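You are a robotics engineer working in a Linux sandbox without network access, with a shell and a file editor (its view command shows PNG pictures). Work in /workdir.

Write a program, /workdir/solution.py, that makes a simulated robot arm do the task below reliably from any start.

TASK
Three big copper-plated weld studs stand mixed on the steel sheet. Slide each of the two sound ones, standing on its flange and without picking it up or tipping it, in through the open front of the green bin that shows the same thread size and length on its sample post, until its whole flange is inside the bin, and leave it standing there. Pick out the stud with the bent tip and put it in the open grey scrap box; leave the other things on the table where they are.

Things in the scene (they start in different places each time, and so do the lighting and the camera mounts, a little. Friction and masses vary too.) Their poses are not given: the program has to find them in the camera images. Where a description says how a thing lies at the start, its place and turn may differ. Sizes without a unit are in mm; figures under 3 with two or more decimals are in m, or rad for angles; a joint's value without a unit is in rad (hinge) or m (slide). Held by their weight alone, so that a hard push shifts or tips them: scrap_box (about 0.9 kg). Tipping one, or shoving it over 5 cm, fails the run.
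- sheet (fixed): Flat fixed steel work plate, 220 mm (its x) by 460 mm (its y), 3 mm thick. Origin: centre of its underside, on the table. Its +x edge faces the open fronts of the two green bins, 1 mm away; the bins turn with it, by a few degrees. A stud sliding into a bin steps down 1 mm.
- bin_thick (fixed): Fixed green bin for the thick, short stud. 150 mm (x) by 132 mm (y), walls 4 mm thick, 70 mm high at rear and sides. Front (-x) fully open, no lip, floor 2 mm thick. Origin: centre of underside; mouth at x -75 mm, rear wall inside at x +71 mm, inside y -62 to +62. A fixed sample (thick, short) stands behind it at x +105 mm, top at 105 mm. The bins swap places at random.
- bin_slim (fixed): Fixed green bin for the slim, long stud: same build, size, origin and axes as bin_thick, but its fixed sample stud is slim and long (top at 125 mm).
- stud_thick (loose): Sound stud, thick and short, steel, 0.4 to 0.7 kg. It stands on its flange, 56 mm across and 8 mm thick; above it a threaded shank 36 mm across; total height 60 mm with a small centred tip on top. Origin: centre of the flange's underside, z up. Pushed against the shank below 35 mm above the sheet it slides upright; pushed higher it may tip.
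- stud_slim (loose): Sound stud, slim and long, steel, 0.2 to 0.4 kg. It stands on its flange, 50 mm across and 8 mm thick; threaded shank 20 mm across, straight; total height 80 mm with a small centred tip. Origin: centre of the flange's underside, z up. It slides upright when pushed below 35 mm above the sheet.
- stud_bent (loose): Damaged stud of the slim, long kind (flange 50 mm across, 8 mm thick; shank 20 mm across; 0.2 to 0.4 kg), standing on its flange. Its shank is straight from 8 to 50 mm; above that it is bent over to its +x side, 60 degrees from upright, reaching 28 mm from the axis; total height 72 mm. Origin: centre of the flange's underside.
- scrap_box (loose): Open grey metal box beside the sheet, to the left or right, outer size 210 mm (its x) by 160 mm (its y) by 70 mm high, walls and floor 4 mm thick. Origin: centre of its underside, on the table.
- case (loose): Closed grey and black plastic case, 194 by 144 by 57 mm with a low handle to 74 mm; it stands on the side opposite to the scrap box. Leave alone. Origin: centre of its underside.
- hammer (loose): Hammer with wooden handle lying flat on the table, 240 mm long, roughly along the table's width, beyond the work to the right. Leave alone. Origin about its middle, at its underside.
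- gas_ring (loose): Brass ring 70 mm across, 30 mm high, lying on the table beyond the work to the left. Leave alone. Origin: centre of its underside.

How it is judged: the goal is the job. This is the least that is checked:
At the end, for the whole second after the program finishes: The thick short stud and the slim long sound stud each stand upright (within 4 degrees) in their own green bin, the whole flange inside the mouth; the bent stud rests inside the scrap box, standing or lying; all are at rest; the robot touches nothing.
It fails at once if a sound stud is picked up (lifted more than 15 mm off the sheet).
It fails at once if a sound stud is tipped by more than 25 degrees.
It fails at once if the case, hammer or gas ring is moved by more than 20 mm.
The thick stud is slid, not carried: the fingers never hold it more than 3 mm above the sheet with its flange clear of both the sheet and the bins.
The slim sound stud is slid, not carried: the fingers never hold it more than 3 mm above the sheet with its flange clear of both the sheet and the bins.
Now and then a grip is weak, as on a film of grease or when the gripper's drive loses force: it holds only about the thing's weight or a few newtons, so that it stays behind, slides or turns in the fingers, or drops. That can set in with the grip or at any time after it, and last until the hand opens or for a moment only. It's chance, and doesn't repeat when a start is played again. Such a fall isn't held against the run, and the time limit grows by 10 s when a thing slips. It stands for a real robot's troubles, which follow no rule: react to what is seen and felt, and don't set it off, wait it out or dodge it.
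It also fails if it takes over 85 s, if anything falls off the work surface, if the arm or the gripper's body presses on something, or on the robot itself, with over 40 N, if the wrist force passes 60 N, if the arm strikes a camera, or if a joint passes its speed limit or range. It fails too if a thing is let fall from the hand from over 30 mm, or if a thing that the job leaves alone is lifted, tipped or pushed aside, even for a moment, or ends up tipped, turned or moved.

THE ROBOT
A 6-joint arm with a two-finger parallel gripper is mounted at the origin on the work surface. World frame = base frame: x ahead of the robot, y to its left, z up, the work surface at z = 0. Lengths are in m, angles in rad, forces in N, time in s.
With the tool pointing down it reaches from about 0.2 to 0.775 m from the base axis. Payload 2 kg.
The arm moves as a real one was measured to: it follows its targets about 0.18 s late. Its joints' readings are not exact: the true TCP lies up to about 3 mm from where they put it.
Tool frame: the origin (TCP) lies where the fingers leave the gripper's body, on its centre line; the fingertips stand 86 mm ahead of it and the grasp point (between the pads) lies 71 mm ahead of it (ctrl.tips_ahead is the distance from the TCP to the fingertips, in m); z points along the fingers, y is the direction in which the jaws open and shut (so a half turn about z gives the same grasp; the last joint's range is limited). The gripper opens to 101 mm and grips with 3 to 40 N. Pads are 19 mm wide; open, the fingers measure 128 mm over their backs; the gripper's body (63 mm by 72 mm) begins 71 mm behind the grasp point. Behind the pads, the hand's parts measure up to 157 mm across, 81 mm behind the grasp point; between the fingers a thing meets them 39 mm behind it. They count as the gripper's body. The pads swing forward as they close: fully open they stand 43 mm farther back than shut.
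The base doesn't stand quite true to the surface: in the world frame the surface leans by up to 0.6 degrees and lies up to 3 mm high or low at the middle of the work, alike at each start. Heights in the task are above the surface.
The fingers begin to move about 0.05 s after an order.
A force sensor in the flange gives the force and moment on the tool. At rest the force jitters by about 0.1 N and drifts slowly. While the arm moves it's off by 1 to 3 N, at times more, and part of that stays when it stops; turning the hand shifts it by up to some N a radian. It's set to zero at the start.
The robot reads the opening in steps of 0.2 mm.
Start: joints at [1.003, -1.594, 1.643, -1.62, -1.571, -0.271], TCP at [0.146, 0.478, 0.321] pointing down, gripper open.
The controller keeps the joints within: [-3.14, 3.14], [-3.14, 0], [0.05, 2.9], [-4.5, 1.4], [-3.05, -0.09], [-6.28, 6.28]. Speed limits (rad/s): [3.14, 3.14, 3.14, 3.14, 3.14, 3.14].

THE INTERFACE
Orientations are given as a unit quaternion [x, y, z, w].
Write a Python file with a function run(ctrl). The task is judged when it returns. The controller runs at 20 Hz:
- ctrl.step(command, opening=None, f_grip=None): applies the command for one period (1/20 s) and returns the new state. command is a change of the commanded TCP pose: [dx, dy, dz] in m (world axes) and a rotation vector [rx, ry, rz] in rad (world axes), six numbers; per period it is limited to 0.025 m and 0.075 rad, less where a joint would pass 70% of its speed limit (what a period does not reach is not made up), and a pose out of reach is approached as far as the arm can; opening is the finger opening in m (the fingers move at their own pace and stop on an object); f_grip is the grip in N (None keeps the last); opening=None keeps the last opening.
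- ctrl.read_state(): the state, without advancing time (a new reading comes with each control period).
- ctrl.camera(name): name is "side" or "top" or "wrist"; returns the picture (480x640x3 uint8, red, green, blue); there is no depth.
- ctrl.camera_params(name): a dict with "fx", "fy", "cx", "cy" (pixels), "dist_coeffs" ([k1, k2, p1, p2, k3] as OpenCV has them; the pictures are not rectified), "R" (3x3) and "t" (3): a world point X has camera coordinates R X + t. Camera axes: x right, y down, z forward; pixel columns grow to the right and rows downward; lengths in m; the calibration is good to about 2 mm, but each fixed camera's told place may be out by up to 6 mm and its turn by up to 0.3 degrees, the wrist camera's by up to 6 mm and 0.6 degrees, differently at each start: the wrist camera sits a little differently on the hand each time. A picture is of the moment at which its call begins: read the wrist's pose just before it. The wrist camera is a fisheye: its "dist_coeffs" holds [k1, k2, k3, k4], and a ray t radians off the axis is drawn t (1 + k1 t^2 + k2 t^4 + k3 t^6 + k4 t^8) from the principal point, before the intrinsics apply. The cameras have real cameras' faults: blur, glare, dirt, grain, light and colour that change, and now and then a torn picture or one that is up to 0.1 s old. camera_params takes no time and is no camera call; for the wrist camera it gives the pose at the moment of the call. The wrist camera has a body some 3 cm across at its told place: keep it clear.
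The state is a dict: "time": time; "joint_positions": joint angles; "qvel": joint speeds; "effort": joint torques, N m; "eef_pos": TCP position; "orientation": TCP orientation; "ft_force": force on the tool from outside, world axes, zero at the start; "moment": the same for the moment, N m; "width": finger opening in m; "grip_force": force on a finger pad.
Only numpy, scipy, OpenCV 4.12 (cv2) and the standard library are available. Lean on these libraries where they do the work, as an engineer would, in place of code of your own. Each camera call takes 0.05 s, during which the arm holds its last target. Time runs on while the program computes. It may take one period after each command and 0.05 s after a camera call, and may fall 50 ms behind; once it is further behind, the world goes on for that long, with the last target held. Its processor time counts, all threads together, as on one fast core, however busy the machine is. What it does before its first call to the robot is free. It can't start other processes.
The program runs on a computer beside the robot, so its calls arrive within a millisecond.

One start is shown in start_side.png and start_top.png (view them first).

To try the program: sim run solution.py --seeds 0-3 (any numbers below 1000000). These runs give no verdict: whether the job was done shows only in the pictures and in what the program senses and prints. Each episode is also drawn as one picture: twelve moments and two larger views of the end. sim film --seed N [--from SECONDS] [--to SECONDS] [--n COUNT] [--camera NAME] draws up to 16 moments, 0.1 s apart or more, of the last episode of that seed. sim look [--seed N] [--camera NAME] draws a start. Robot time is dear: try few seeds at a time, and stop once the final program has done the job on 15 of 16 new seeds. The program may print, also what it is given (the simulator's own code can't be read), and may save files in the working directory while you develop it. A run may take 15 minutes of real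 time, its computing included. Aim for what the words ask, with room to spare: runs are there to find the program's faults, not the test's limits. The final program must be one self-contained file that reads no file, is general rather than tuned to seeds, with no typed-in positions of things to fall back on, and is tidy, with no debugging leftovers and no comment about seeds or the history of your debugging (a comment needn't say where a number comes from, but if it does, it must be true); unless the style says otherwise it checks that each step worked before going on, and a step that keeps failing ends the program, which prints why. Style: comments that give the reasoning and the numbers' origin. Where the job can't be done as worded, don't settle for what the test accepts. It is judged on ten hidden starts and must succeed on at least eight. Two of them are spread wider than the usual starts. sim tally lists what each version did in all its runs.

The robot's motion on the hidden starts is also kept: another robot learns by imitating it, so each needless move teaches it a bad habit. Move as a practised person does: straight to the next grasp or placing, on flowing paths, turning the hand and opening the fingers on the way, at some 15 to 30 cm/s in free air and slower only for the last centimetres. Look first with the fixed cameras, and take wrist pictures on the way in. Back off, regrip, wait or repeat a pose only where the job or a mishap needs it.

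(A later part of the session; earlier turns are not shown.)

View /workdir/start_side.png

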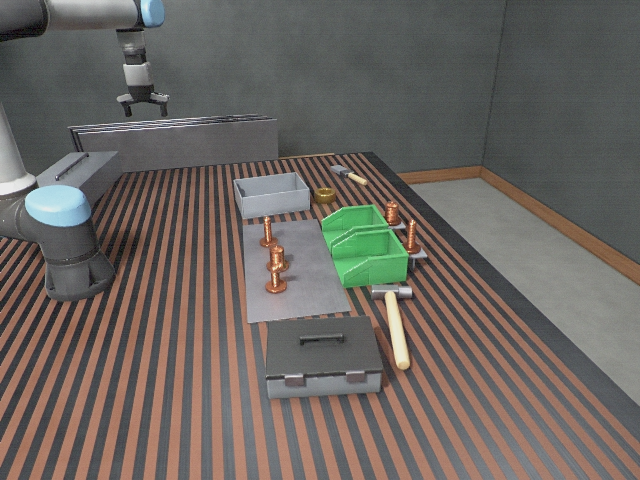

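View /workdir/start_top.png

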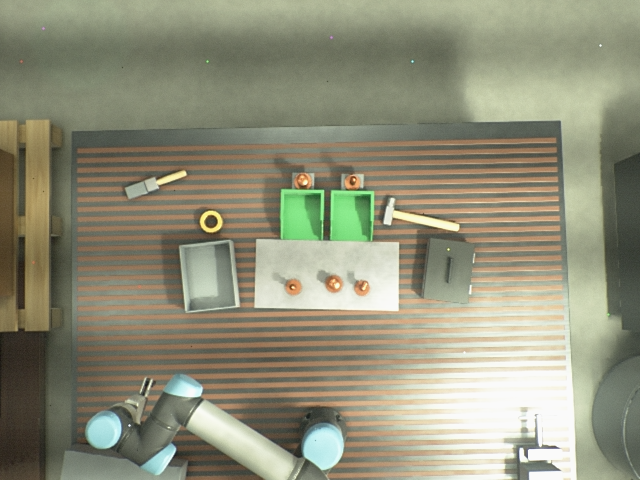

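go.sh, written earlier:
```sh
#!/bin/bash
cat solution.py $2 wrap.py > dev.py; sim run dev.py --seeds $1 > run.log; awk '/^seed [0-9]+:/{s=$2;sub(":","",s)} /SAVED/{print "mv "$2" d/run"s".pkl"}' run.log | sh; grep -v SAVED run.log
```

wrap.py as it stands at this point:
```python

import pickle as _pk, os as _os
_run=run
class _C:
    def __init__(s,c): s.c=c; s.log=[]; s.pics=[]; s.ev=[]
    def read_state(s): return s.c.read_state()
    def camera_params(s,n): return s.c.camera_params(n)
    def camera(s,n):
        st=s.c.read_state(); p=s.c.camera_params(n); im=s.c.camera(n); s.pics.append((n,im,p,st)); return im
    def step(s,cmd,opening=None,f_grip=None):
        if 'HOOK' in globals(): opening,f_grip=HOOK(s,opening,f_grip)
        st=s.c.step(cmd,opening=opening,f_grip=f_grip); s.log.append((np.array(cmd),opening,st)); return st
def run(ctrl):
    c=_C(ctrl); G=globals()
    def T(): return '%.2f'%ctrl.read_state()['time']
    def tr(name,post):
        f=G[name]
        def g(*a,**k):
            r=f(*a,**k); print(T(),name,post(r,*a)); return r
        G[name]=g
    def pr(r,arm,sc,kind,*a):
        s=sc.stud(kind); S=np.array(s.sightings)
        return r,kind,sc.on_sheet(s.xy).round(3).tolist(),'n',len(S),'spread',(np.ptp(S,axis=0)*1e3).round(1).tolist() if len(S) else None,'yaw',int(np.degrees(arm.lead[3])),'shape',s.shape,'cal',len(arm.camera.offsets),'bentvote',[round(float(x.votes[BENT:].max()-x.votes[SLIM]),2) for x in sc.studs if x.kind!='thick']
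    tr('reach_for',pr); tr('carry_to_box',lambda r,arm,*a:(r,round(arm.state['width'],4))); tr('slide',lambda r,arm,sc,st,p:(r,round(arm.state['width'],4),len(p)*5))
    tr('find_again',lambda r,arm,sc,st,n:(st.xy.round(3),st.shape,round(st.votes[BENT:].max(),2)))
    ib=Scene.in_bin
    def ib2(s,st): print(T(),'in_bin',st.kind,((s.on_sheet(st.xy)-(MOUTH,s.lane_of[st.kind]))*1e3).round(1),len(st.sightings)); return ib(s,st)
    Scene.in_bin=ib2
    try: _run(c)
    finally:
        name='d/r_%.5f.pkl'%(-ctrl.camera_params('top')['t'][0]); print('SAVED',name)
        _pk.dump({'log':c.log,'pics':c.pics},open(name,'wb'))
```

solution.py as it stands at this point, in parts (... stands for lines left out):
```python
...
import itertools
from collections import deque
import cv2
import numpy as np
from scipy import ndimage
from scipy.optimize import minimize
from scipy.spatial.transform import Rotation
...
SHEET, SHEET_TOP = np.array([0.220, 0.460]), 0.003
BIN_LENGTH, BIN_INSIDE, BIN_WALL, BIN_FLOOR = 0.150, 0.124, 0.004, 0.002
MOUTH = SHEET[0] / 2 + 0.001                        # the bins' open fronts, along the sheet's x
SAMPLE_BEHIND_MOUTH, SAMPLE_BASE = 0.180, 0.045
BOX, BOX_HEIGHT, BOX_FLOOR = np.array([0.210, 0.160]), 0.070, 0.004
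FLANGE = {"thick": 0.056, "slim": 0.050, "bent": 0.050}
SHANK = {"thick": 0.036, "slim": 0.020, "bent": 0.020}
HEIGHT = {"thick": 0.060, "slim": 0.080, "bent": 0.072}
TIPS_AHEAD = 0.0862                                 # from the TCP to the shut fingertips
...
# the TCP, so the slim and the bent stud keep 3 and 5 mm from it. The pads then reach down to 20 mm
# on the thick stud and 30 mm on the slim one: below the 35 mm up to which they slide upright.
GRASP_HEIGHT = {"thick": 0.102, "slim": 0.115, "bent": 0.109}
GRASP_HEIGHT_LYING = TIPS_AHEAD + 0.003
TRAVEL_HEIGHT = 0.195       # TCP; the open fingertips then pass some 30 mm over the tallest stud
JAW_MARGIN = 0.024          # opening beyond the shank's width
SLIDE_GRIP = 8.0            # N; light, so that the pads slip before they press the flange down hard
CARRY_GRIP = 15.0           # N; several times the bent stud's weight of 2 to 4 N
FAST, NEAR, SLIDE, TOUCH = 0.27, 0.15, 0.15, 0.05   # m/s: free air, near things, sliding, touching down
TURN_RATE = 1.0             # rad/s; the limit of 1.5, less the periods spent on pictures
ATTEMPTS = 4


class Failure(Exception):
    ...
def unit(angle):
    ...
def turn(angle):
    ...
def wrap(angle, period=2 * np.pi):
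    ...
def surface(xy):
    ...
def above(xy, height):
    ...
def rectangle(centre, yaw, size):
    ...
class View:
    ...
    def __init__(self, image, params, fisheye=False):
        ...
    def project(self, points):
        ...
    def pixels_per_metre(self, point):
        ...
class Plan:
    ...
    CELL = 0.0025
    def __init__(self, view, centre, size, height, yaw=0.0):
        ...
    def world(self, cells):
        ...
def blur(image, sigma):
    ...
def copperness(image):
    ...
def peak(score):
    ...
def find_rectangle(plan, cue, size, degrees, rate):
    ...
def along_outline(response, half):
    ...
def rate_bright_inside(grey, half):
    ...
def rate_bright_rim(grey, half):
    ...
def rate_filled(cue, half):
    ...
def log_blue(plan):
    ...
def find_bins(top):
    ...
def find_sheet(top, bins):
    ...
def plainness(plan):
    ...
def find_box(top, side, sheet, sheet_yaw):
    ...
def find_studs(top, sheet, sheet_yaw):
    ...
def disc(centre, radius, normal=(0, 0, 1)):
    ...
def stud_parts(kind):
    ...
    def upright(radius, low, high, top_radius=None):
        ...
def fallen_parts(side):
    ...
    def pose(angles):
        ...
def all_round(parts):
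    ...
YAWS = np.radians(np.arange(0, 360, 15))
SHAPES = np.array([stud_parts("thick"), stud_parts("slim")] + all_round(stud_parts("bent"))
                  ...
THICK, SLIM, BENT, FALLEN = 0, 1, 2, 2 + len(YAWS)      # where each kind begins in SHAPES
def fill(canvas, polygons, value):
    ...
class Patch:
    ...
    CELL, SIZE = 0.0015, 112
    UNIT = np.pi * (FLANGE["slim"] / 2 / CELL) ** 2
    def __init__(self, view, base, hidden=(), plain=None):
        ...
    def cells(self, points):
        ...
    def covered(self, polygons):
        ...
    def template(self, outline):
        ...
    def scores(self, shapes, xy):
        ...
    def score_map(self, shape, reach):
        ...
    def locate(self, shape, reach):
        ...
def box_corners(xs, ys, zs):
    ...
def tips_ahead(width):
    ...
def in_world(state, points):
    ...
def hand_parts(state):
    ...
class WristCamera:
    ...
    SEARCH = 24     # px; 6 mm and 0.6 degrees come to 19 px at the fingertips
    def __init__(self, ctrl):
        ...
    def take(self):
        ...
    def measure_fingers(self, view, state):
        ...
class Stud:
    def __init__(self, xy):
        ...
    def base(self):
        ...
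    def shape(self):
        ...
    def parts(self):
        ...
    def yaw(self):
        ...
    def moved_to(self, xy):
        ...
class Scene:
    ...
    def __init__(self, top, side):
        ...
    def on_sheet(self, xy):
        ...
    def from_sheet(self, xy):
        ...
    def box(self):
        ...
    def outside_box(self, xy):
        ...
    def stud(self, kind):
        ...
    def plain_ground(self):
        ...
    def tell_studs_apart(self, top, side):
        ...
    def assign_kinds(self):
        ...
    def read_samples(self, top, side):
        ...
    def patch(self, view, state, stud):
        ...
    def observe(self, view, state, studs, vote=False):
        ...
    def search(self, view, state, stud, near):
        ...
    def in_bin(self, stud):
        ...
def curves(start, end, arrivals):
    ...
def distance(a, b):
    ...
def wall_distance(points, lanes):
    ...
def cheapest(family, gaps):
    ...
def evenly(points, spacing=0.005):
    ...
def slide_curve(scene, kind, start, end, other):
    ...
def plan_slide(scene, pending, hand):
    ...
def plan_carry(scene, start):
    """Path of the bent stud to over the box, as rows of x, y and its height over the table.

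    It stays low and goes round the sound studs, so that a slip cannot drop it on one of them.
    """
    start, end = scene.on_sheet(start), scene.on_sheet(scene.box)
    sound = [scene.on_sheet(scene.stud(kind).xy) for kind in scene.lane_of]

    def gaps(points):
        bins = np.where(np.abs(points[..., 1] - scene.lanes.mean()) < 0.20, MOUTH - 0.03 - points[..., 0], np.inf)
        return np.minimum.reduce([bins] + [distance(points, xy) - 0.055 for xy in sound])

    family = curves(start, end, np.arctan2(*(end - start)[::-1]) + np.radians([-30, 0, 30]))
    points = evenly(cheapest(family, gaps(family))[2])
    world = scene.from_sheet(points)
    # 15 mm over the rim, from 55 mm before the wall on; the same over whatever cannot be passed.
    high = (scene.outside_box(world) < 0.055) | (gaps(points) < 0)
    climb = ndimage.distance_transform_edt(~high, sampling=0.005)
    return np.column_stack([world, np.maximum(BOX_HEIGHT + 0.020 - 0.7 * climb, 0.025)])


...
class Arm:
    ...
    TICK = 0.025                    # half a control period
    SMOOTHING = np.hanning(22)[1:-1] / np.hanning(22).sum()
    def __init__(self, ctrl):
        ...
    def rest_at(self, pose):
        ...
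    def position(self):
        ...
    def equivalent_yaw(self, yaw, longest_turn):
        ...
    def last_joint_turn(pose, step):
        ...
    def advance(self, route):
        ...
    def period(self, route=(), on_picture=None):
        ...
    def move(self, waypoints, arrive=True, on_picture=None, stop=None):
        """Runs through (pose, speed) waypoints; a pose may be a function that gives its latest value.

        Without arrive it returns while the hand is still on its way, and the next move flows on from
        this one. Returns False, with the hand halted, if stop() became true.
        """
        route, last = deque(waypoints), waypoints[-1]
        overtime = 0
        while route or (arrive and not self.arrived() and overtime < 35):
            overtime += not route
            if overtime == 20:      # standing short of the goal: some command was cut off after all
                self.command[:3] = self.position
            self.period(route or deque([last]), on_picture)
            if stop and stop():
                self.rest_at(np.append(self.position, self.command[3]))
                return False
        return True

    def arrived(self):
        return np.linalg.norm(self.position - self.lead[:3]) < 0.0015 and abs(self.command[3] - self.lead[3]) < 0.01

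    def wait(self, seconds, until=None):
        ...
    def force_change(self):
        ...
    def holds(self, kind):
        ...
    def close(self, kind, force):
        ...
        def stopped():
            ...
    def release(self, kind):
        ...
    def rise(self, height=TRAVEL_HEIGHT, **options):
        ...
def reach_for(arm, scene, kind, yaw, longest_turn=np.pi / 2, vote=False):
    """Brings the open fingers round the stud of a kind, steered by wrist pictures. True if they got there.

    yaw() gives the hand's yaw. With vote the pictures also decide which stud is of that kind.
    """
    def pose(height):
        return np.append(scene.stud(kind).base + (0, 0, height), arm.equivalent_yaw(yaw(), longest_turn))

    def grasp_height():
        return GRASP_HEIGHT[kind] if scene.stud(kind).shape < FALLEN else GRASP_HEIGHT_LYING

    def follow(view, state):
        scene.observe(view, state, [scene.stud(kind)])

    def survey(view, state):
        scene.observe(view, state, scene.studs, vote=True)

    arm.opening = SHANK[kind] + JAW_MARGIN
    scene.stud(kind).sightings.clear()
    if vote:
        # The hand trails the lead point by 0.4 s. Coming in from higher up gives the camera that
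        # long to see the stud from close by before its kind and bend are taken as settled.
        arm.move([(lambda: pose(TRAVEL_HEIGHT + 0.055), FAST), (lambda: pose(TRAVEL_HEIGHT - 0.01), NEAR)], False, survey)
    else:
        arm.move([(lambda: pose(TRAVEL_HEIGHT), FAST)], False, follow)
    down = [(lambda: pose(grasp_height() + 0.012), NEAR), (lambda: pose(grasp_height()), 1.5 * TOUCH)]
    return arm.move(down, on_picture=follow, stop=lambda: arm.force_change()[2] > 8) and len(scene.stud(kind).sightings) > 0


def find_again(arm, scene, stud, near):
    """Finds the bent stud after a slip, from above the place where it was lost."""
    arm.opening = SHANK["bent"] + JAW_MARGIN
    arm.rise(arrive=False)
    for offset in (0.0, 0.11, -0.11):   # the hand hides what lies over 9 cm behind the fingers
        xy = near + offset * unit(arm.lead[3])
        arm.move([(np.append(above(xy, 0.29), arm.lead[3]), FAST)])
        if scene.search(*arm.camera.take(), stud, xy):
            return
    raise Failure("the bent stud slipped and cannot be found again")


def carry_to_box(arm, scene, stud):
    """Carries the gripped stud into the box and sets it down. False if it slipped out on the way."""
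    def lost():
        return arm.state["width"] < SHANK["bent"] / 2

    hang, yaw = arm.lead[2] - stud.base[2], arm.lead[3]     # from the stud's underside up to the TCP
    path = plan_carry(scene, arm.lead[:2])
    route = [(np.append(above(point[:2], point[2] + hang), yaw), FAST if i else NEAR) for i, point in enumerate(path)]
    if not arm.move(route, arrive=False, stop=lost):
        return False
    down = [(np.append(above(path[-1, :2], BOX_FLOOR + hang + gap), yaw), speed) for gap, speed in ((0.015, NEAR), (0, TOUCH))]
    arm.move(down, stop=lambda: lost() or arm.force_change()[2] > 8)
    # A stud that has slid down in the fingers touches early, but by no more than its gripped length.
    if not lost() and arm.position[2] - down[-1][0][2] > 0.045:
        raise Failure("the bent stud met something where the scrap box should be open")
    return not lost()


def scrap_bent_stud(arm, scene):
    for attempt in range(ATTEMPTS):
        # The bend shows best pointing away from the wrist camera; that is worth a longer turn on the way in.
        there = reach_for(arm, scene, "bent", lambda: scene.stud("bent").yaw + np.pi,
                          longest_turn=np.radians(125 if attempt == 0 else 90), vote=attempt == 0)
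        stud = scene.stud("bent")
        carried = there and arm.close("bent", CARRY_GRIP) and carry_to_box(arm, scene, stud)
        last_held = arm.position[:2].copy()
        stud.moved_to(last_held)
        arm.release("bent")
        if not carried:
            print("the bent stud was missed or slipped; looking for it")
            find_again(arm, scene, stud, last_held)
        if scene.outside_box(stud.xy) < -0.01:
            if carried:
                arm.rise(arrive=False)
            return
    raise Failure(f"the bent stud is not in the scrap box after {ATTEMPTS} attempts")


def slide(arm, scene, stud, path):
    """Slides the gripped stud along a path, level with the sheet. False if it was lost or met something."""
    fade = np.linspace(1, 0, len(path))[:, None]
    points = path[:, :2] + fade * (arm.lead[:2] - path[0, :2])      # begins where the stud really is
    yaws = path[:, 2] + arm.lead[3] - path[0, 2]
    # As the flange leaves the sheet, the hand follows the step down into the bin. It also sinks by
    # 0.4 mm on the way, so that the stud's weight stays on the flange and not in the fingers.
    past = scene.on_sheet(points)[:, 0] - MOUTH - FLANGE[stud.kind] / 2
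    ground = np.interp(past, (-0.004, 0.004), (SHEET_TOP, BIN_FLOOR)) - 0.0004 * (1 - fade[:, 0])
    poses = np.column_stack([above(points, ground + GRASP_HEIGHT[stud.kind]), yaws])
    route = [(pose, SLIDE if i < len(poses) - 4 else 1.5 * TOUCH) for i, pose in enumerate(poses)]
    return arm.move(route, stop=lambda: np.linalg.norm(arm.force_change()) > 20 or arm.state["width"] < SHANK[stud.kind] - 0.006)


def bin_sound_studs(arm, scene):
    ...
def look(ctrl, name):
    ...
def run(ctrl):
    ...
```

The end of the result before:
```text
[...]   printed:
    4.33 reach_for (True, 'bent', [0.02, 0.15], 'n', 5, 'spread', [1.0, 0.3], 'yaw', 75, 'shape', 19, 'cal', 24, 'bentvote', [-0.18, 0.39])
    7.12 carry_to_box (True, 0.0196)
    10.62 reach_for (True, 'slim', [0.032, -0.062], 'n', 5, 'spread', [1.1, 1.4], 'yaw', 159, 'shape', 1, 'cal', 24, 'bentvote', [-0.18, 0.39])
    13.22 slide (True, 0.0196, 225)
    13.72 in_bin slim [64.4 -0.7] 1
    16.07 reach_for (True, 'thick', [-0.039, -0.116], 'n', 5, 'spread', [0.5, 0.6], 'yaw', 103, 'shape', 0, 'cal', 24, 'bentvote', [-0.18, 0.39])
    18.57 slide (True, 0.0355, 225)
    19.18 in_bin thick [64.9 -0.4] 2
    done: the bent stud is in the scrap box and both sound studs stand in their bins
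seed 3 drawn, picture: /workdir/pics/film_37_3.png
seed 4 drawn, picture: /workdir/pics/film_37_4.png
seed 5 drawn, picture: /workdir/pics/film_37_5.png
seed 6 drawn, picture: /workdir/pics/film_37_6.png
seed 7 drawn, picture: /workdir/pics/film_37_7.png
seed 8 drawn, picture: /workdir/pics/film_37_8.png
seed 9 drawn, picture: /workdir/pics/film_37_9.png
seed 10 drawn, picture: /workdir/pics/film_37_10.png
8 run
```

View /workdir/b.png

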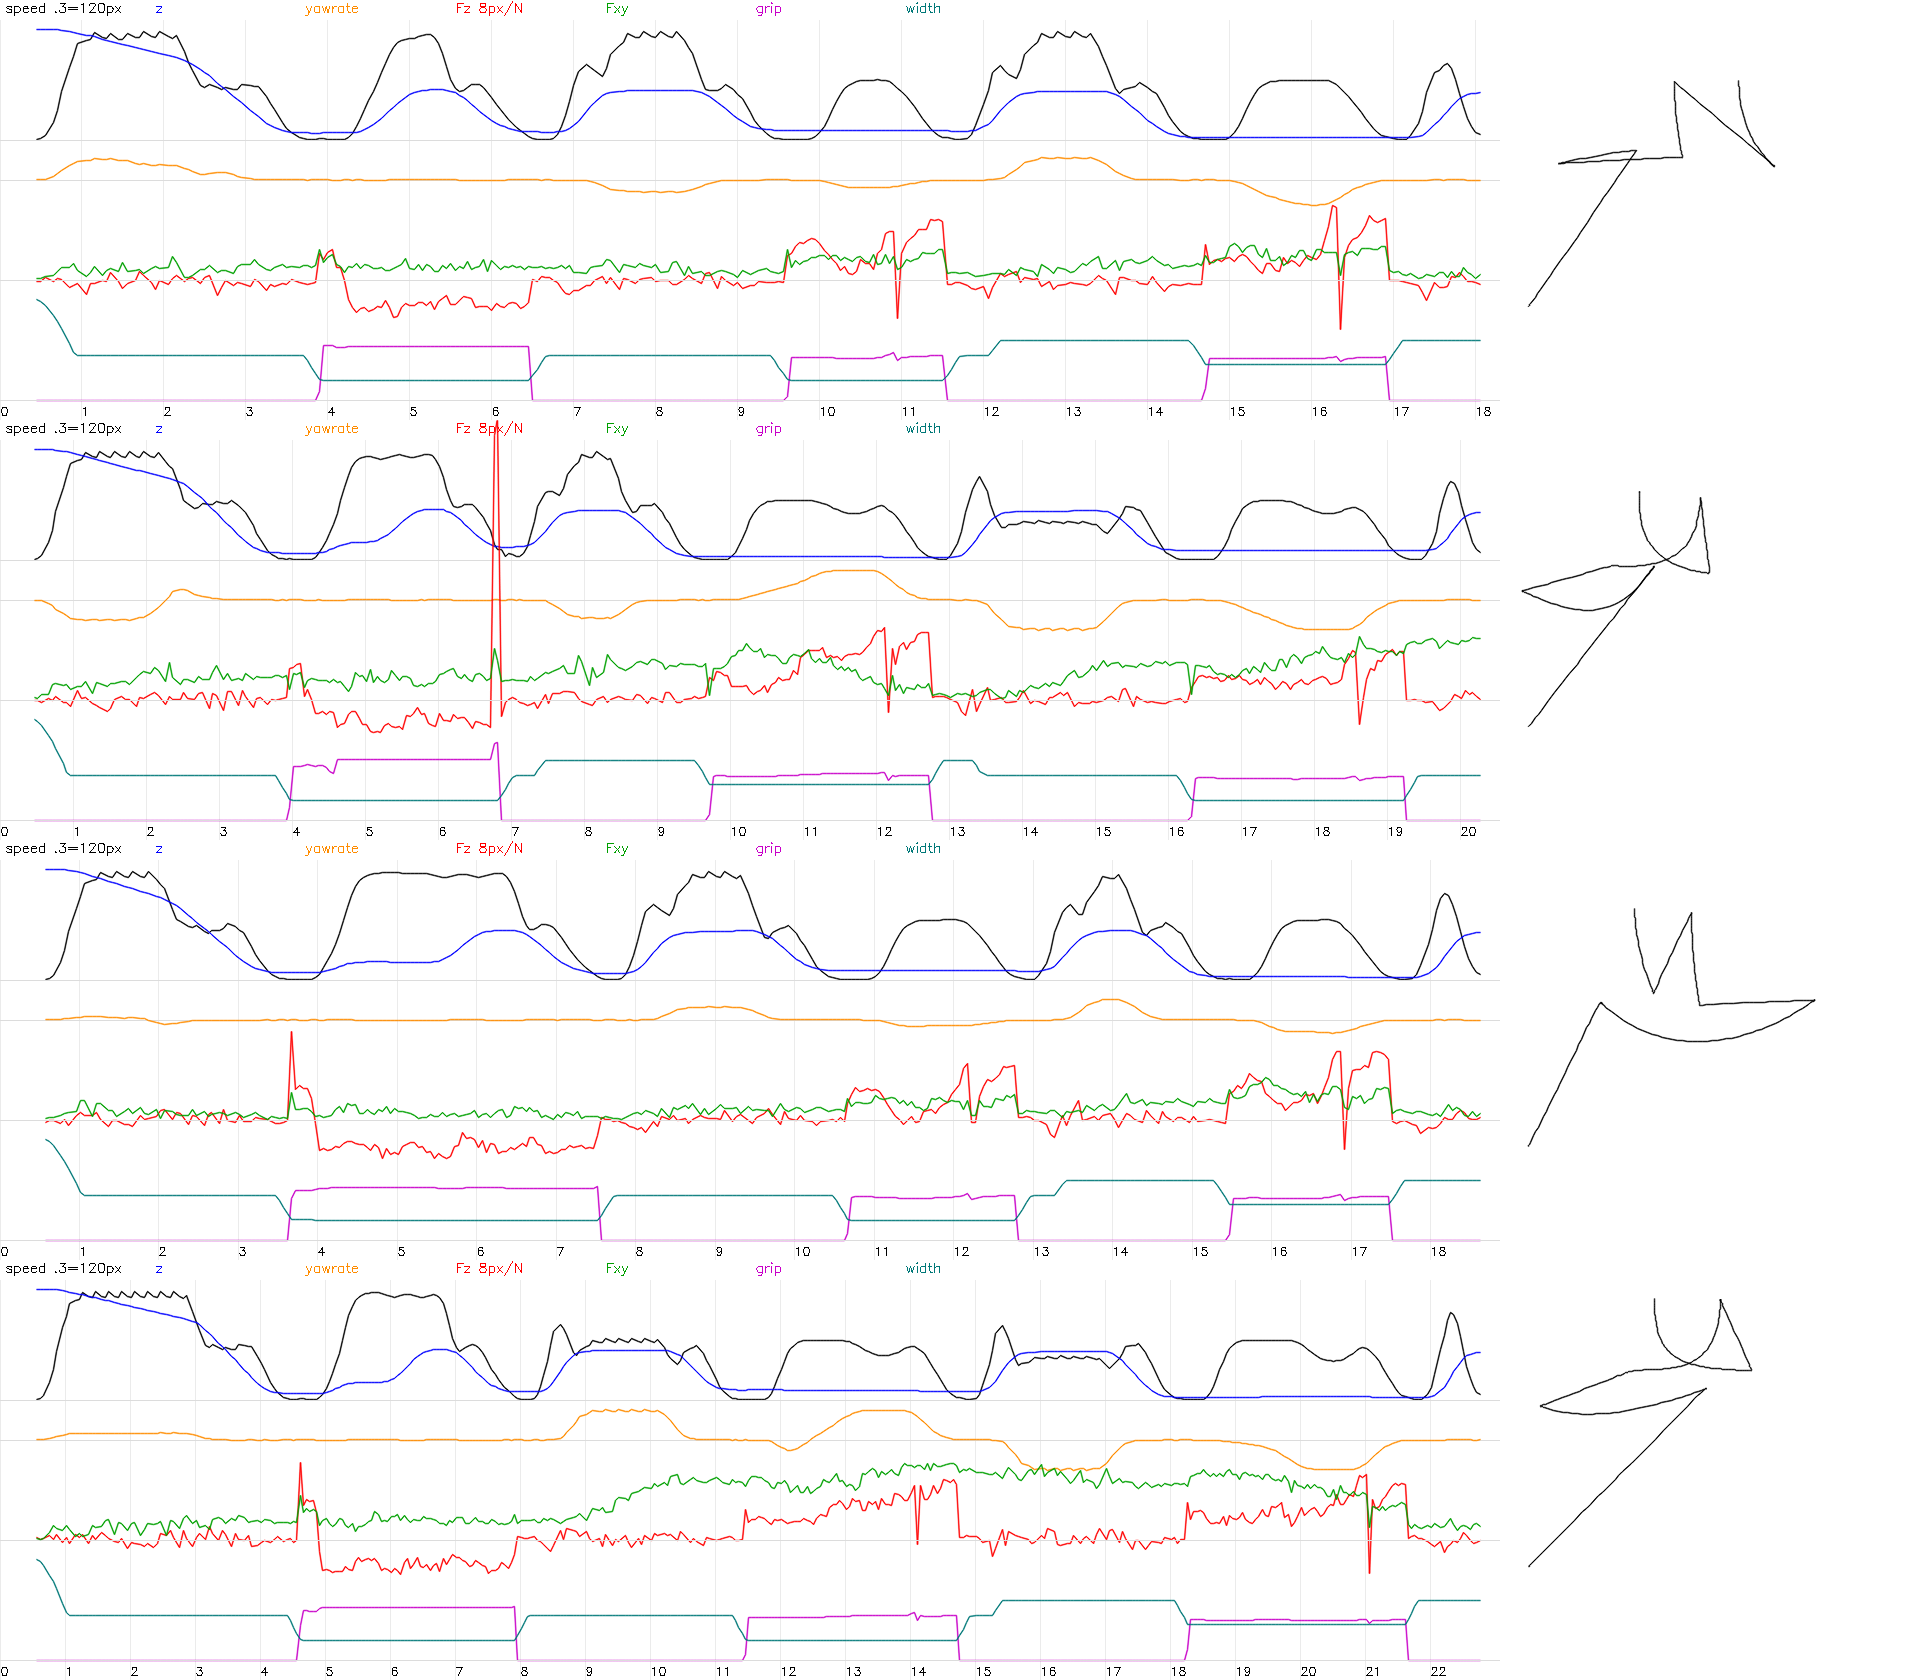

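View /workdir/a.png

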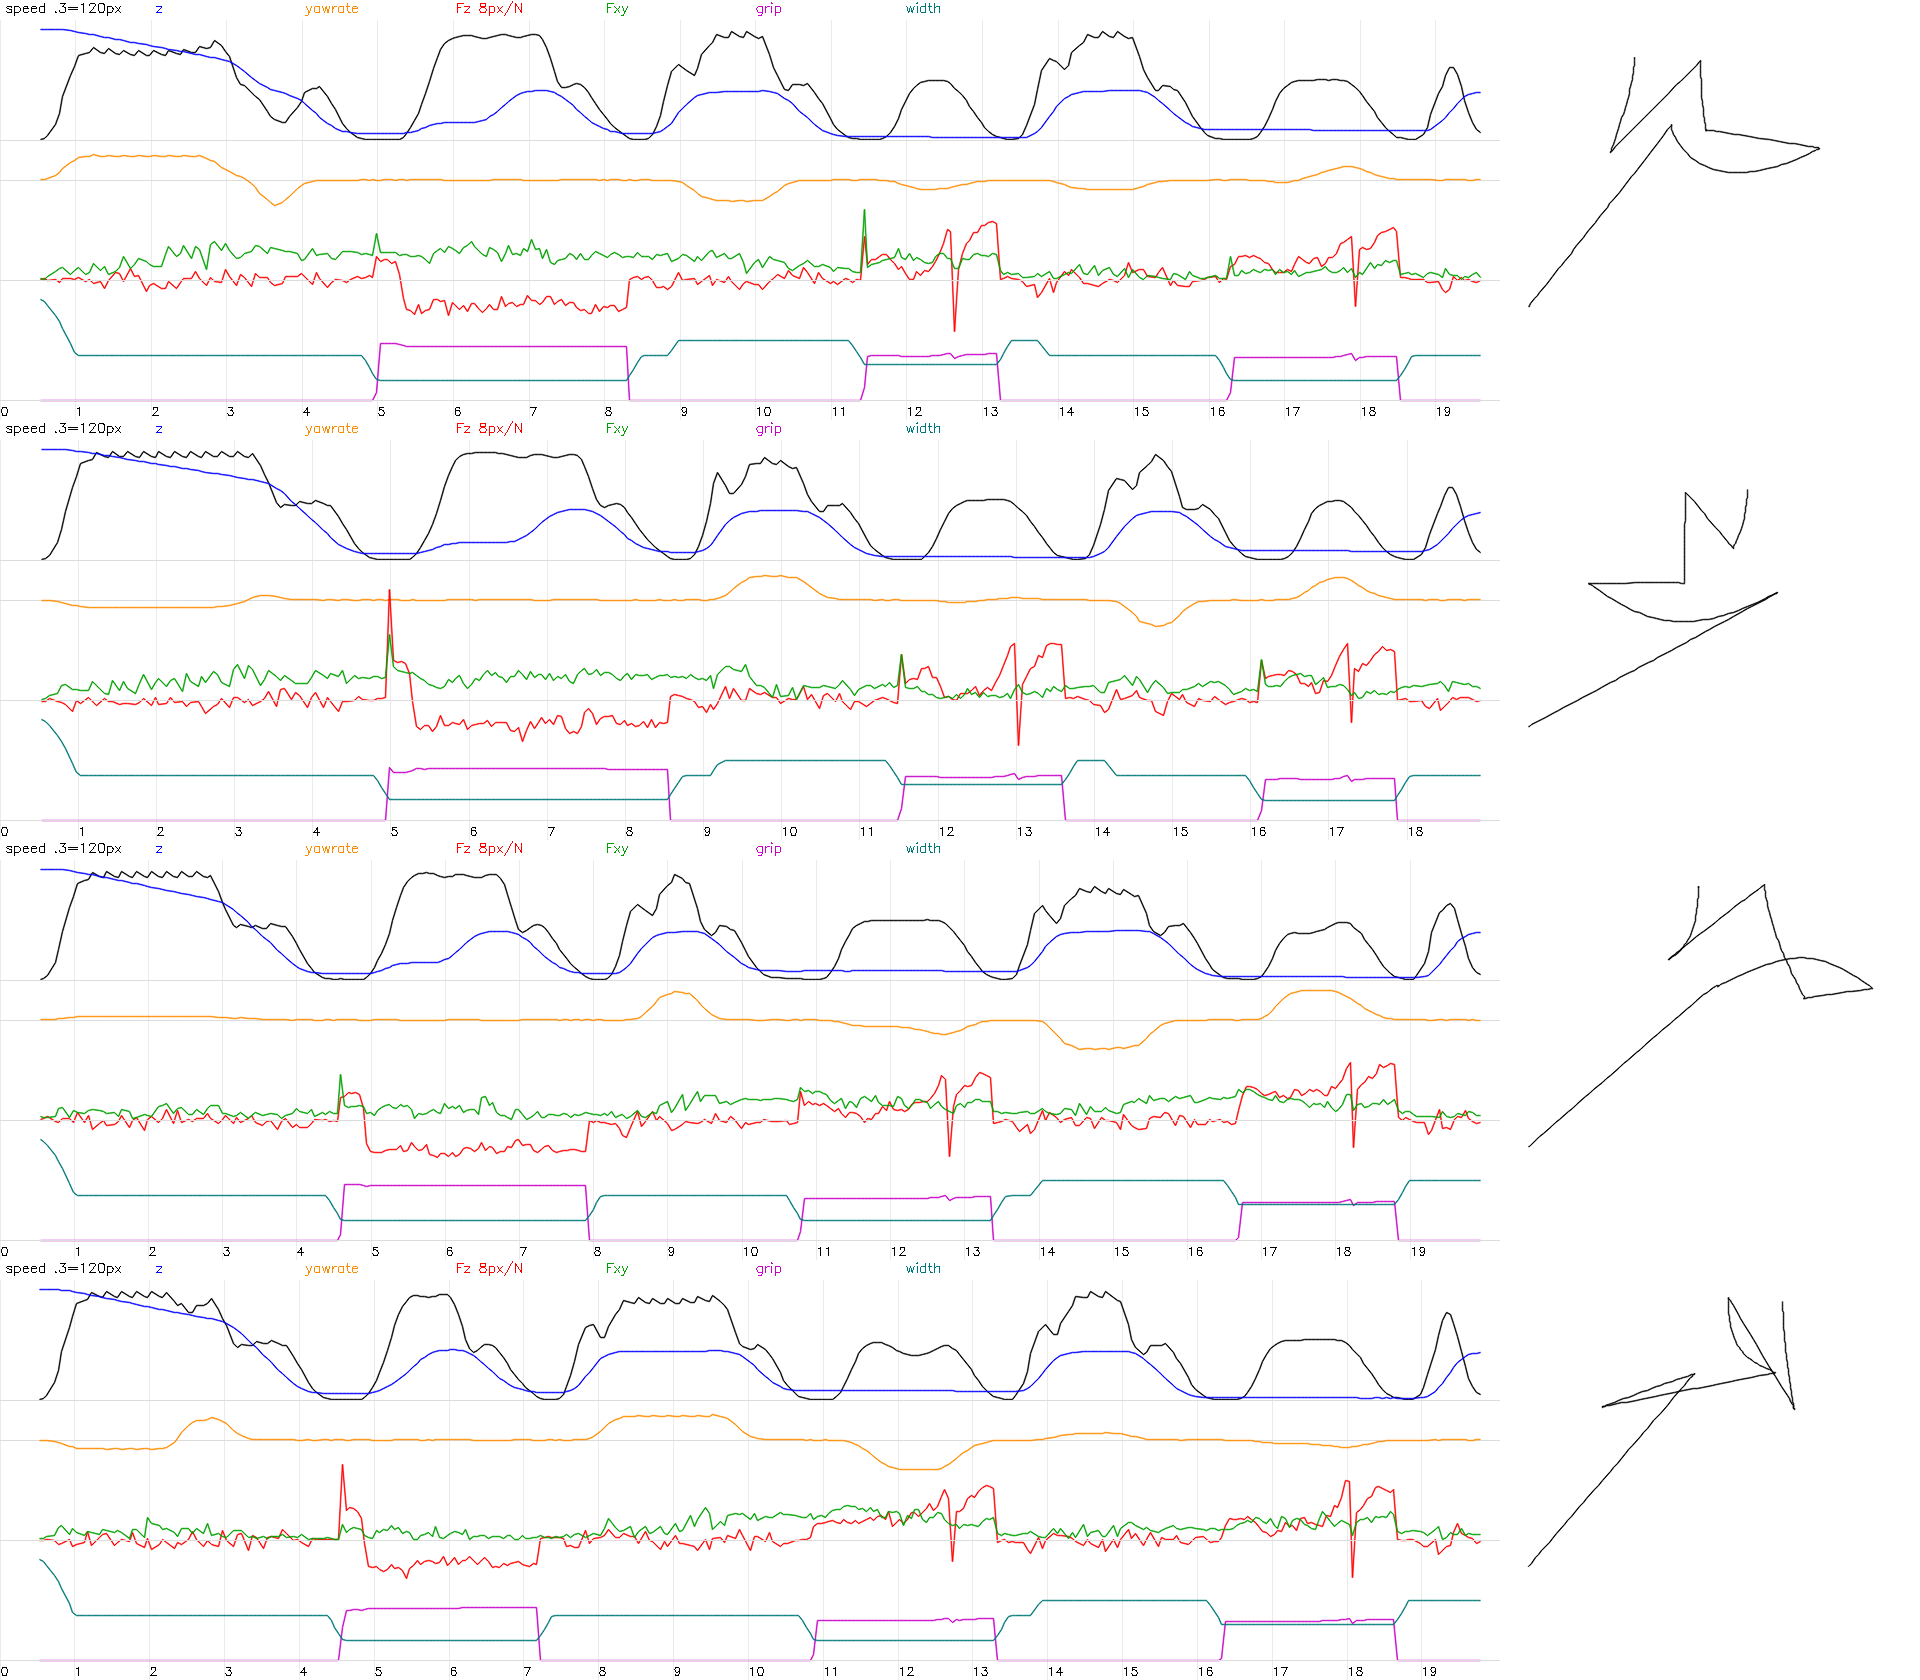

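```bash
cd /workdir; python3 - <<'E'
s=open('solution.py').read()
def rep(a,b):
    global s
    assert s.count(a)==1,a
    s=s.replace(a,b)
rep("CARRY_GRIP = 15.0           # N; several times the bent stud's weight of 2 to 4 N","CARRY_GRIP = 12.0           # N; holds several times the 2 to 4 N, yet gives way if it touches down early")
rep('''    # 15 mm over the rim, from 55 mm before the wall on; the same over whatever cannot be passed.
    high = (scene.outside_box(world) < 0.055) | (gaps(points) < 0)
''','''    # 40 mm over the rim, which is as far as the stud can slide down in the fingers and still be held.
    # That height holds from 45 mm before the wall on, and over whatever cannot be passed.
    high = (scene.outside_box(world) < 0.045) | (gaps(points) < 0)
''')
rep("np.maximum(BOX_HEIGHT + 0.020 - 0.7 * climb, 0.025)","np.maximum(BOX_HEIGHT + 0.040 - 0.8 * climb, 0.025)")
rep('''this one. Returns False, with the hand halted, if stop() became true.''','''this one. Returns False as soon as stop() is true.''')
rep('''                self.rest_at(np.append(self.position, self.command[3]))
                return False
        return True
''','''                return False
        return True

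    def halt(self):
        """Takes back the part of the command that the hand has not yet followed."""
        self.rest_at(np.append(self.position, self.command[3]))
''')
rep('''    return arm.move(down, on_picture=follow, stop=lambda: arm.force_change()[2] > 8) and len(scene.stud(kind).sightings) > 0
''','''    if not arm.move(down, on_picture=follow, stop=lambda: arm.force_change()[2] > 8):
        arm.halt()
        return False
    return len(scene.stud(kind).sightings) > 0
''')
a=s.index("def carry_to_box"); b=s.index("def slide(arm")
s=s[:a]+'''def carry_to_box(arm, scene, stud):
    """Carries the gripped stud into the box and sets it down. False if it slipped out over the rim or before."""
    def lost():
        return arm.state["width"] < SHANK["bent"] / 2

    hang, yaw = arm.lead[2] - stud.base[2], arm.lead[3]     # from the stud's underside up to the TCP
    path = plan_carry(scene, arm.lead[:2])
    route = [(np.append(above(point[:2], point[2] + hang), yaw), FAST if i else NEAR) for i, point in enumerate(path)]
    if not arm.move(route, arrive=False, stop=lost):
        arm.rest_at(arm.command)
        return False
    floor = np.append(above(path[-1, :2], BOX_FLOOR + hang), yaw)
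    down = [(floor + (0, 0, 0.045, 0), FAST), (floor + (0, 0, 0.012, 0), NEAR), (floor, TOUCH)]
    if arm.move(down, stop=lambda: lost() or arm.force_change()[2] > 8):
        return True
    arm.halt()
    inside = arm.position[2] - floor[2] < 0.045 and scene.outside_box(arm.position[:2]) < -0.05
    # A stud that has slid down in the fingers touches early, but by no more than its gripped length.
    if not inside and not lost():
        raise Failure("the bent stud met something where the scrap box should be open")
    return inside


def scrap_bent_stud(arm, scene):
    for attempt in range(ATTEMPTS):
        # The bend shows best pointing away from the wrist camera; that is worth a longer turn on the way in.
        there = reach_for(arm, scene, "bent", lambda: scene.stud("bent").yaw + np.pi,
                          longest_turn=np.radians(125 if attempt == 0 else 90), vote=attempt == 0)
        stud = scene.stud("bent")
        placed = there and arm.close("bent", CARRY_GRIP) and carry_to_box(arm, scene, stud)
        stud.moved_to(arm.position[:2])
        arm.release("bent")
        arm.rise(arrive=False)
        if placed:
            return
        print("the bent stud was missed or slipped; looking for it")
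        find_again(arm, scene, stud)
        if scene.outside_box(stud.xy) < -0.01:
            return
    raise Failure(f"the bent stud is not in the scrap box after {ATTEMPTS} attempts")


'''+s[b:]
rep('''def find_again(arm, scene, stud, near):
    """Finds the bent stud after a slip, from above the place where it was lost."""
    arm.opening = SHANK["bent"] + JAW_MARGIN
    arm.rise(arrive=False)
''','''def find_again(arm, scene, stud):
    """Finds the bent stud after a slip, from above the place where it was lost."""
    near = stud.xy
''')
rep('''    return arm.move(route, stop=lambda: np.linalg.norm(arm.force_change()) > 20 or arm.state["width"] < SHANK[stud.kind] - 0.006)''',
'''    if not arm.move(route, stop=lambda: np.linalg.norm(arm.force_change()) > 20 or not arm.holds(stud.kind)):
        arm.halt()''')
rep('level with the sheet. False if it was lost or met something."""','level with the sheet; stops if it is lost or meets something."""')
open('solution.py','w').write(s)
E
sed -i 's/lambda r,arm,sc,st,n:/lambda r,arm,sc,st:/' wrap.py
cat > hook.py <<'E'

def HOOK(c,opening,grip):
    # test only: drops the bent stud once, at a start-dependent point of the carry
    if not c.log: return opening,grip
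    s=c.log[-1][2]
    if not hasattr(c,'h'): c.h={'p':None,'n':0,'mode':MODES['%.5f'%(-c.c.camera_params('top')['t'][0])]}
    h=c.h
    if h['p'] is None and s['grip_force']>5: h['p']=s['eef_pos'].copy()
    if h['p'] is not None and h['n']<4:
        d=s['eef_pos']-h['p']
        if h['n'] or (np.hypot(*d[:2])>=h['mode'][0] and d[2]>=h['mode'][1]):
            if not h['n']: print('DROP',round(s['time'],2),d.round(3))
            h['n']+=1; return .036,grip
    return opening,grip
E
python3 - <<'E'
import pickle
m={5:(.2,0),6:(0,.05),7:(0,.075),8:(0,.004),9:(0,.098)}
open('hook.py','a').write('MODES=%r\n'%{'%.5f'%(-pickle.load(open('d/run%d.pkl'%k,'rb'))['pics'][0][2]['t'][0]):v for k,v in m.items()})
E
./go.sh 5-9 hook.py
```

```text
seed 5: ran (23.95 s, 1.35 s of it while the program computed)
  peaks (forces smoothed over 0.04 s; joint_speed as a share of its limit): {'wrist_N': 3.83, 'joint_speed': 0.32}
  printed:
    3.33 reach_for (True, 'bent', [-0.014, 0.159], 'n', 5, 'spread', [0.5, 0.3], 'yaw', 88, 'shape', 20, 'cal', 13, 'bentvote', [0.01, 0.8])
    DROP 5.03 [-0.074 -0.199  0.021]
    5.53 carry_to_box (False, 0.0057)
    the bent stud was missed or slipped; looking for it
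    7.45 find_again (array([0.188, 0.01 ]), 41, np.float64(0.54))
    9.85 reach_for (True, 'bent', [-0.248, -0.106], 'n', 4, 'spread', [0.9, 21.5], 'yaw', 31, 'shape', 41, 'cal', 19, 'bentvote', [0.01, -8.5])
    the bent stud was missed or slipped; looking for it
    12.61 find_again (array([ 0.339, -0.141]), 43, np.float64(0.62))
    15.06 reach_for (True, 'bent', [-0.09, -0.274], 'n', 3, 'spread', [25.4, 2.8], 'yaw', 69, 'shape', 43, 'cal', 24, 'bentvote', [0.01, -8.42])
    the bent stud was missed or slipped; looking for it
    17.68 find_again (array([ 0.487, -0.148]), 70, np.float64(0.54))
    20.07 reach_for (True, 'bent', [0.06, -0.281], 'n', 3, 'spread', [0.8, 2.5], 'yaw', 126, 'shape', 70, 'cal', 24, 'bentvote', [0.01, -8.5])
    the bent stud was missed or slipped; looking for it
    22.65 find_again (array([ 0.602, -0.274]), 68, np.float64(0.38))
    stopped: the bent stud is not in the scrap box after 4 attempts
seed 6: ran (12.9 s, 1.0 s of it while the program computed)
  peaks (forces smoothed over 0.04 s; joint_speed as a share of its limit): {'wrist_N': 4.19, 'joint_speed': 0.32}
  printed:
    4.27 reach_for (True, 'bent', [-0.001, -0.055], 'n', 5, 'spread', [0.7, 0.8], 'yaw', 101, 'shape', 9, 'cal', 22, 'bentvote', [-0.47, 0.22])
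    DROP 6.12 [-0.048  0.24   0.051]
    6.62 carry_to_box (np.False_, 0.0057)
    the bent stud was missed or slipped; looking for it
    stopped: the bent stud slipped and cannot be found again
seed 7: stopped at 15.55 s: the force at the wrist passed 60 N (15.55 s, 0.66 s of it while the program computed)
  peaks (forces smoothed over 0.04 s; joint_speed as a share of its limit): {'wrist_N': 64.07, 'joint_speed': 0.47}
  printed:
    4.72 reach_for (True, 'bent', [0.04, -0.011], 'n', 5, 'spread', [0.1, 0.6], 'yaw', 148, 'shape', 24, 'cal', 24, 'bentvote', [-0.97, 0.36])
    DROP 6.78 [-0.085 -0.238  0.079]
    7.28 carry_to_box (np.False_, 0.0057)
    the bent stud was missed or slipped; looking for it
    9.04 find_again (array([ 0.411, -0.183]), 23, np.float64(0.48))
    11.64 reach_for (True, 'bent', [-0.042, -0.298], 'n', 5, 'spread', [7.0, 1.3], 'yaw', 70, 'shape', 23, 'cal', 24, 'bentvote', [-0.97, -3.25])
    the bent stud was missed or slipped; looking for it
    13.61 find_again (array([ 0.402, -0.182]), 24, np.float64(0.43))
seed 8: ran (19.79 s, 0.19 s of it while the program computed)
  peaks (forces smoothed over 0.04 s; joint_speed as a share of its limit): {'wrist_N': 15.5, 'joint_speed': 0.48}
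  printed:
    4.68 reach_for (True, 'bent', [-0.035, -0.152], 'n', 5, 'spread', [0.2, 0.4], 'yaw', 45, 'shape', 5, 'cal', 25, 'bentvote', [-0.04, 1.63])
    DROP 5.43 [-0.001  0.002  0.006]
    8.08 carry_to_box (np.True_, 0.0203)
    10.78 reach_for (True, 'thick', [-0.006, 0.091], 'n', 5, 'spread', [0.3, 0.3], 'yaw', 91, 'shape', 0, 'cal', 25, 'bentvote', [-0.04, 1.63])
    13.03 slide (None, 0.0355, 190)
    13.58 in_bin thick [66.1 -0.3] 2
    15.38 reach_for (True, 'slim', [0.06, -0.04], 'n', 5, 'spread', [0.7, 1.4], 'yaw', 58, 'shape', 1, 'cal', 25, 'bentvote', [-0.04, 1.63])
    17.28 slide (None, 0.0194, 130)
    17.83 in_bin slim [63.7 -0.4] 2
    done: the bent stud is in the scrap box and both sound studs stand in their bins
seed 9: ran (12.87 s, 0.67 s of it while the program computed)
  peaks (forces smoothed over 0.04 s; joint_speed as a share of its limit): {'wrist_N': 4.11, 'joint_speed': 0.29}
  printed:
    4.33 reach_for (True, 'bent', [-0.022, 0.046], 'n', 5, 'spread', [0.1, 1.2], 'yaw', 89, 'shape', 20, 'cal', 18, 'bentvote', [-0.01, 0.21])
    DROP 6.53 [ 0.044 -0.3    0.098]
    7.03 carry_to_box (np.False_, 0.0057)
    the bent stud was missed or slipped; looking for it
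    stopped: the bent stud slipped and cannot be found again
seed 5 drawn, picture: /workdir/pics/film_42_5.png
seed 6 drawn, picture: /workdir/pics/film_42_6.png
seed 7 drawn, picture: /workdir/pics/film_42_7.png
seed 8 drawn, picture: /workdir/pics/film_42_8.png
seed 9 drawn, picture: /workdir/pics/film_42_9.png
5 run
```

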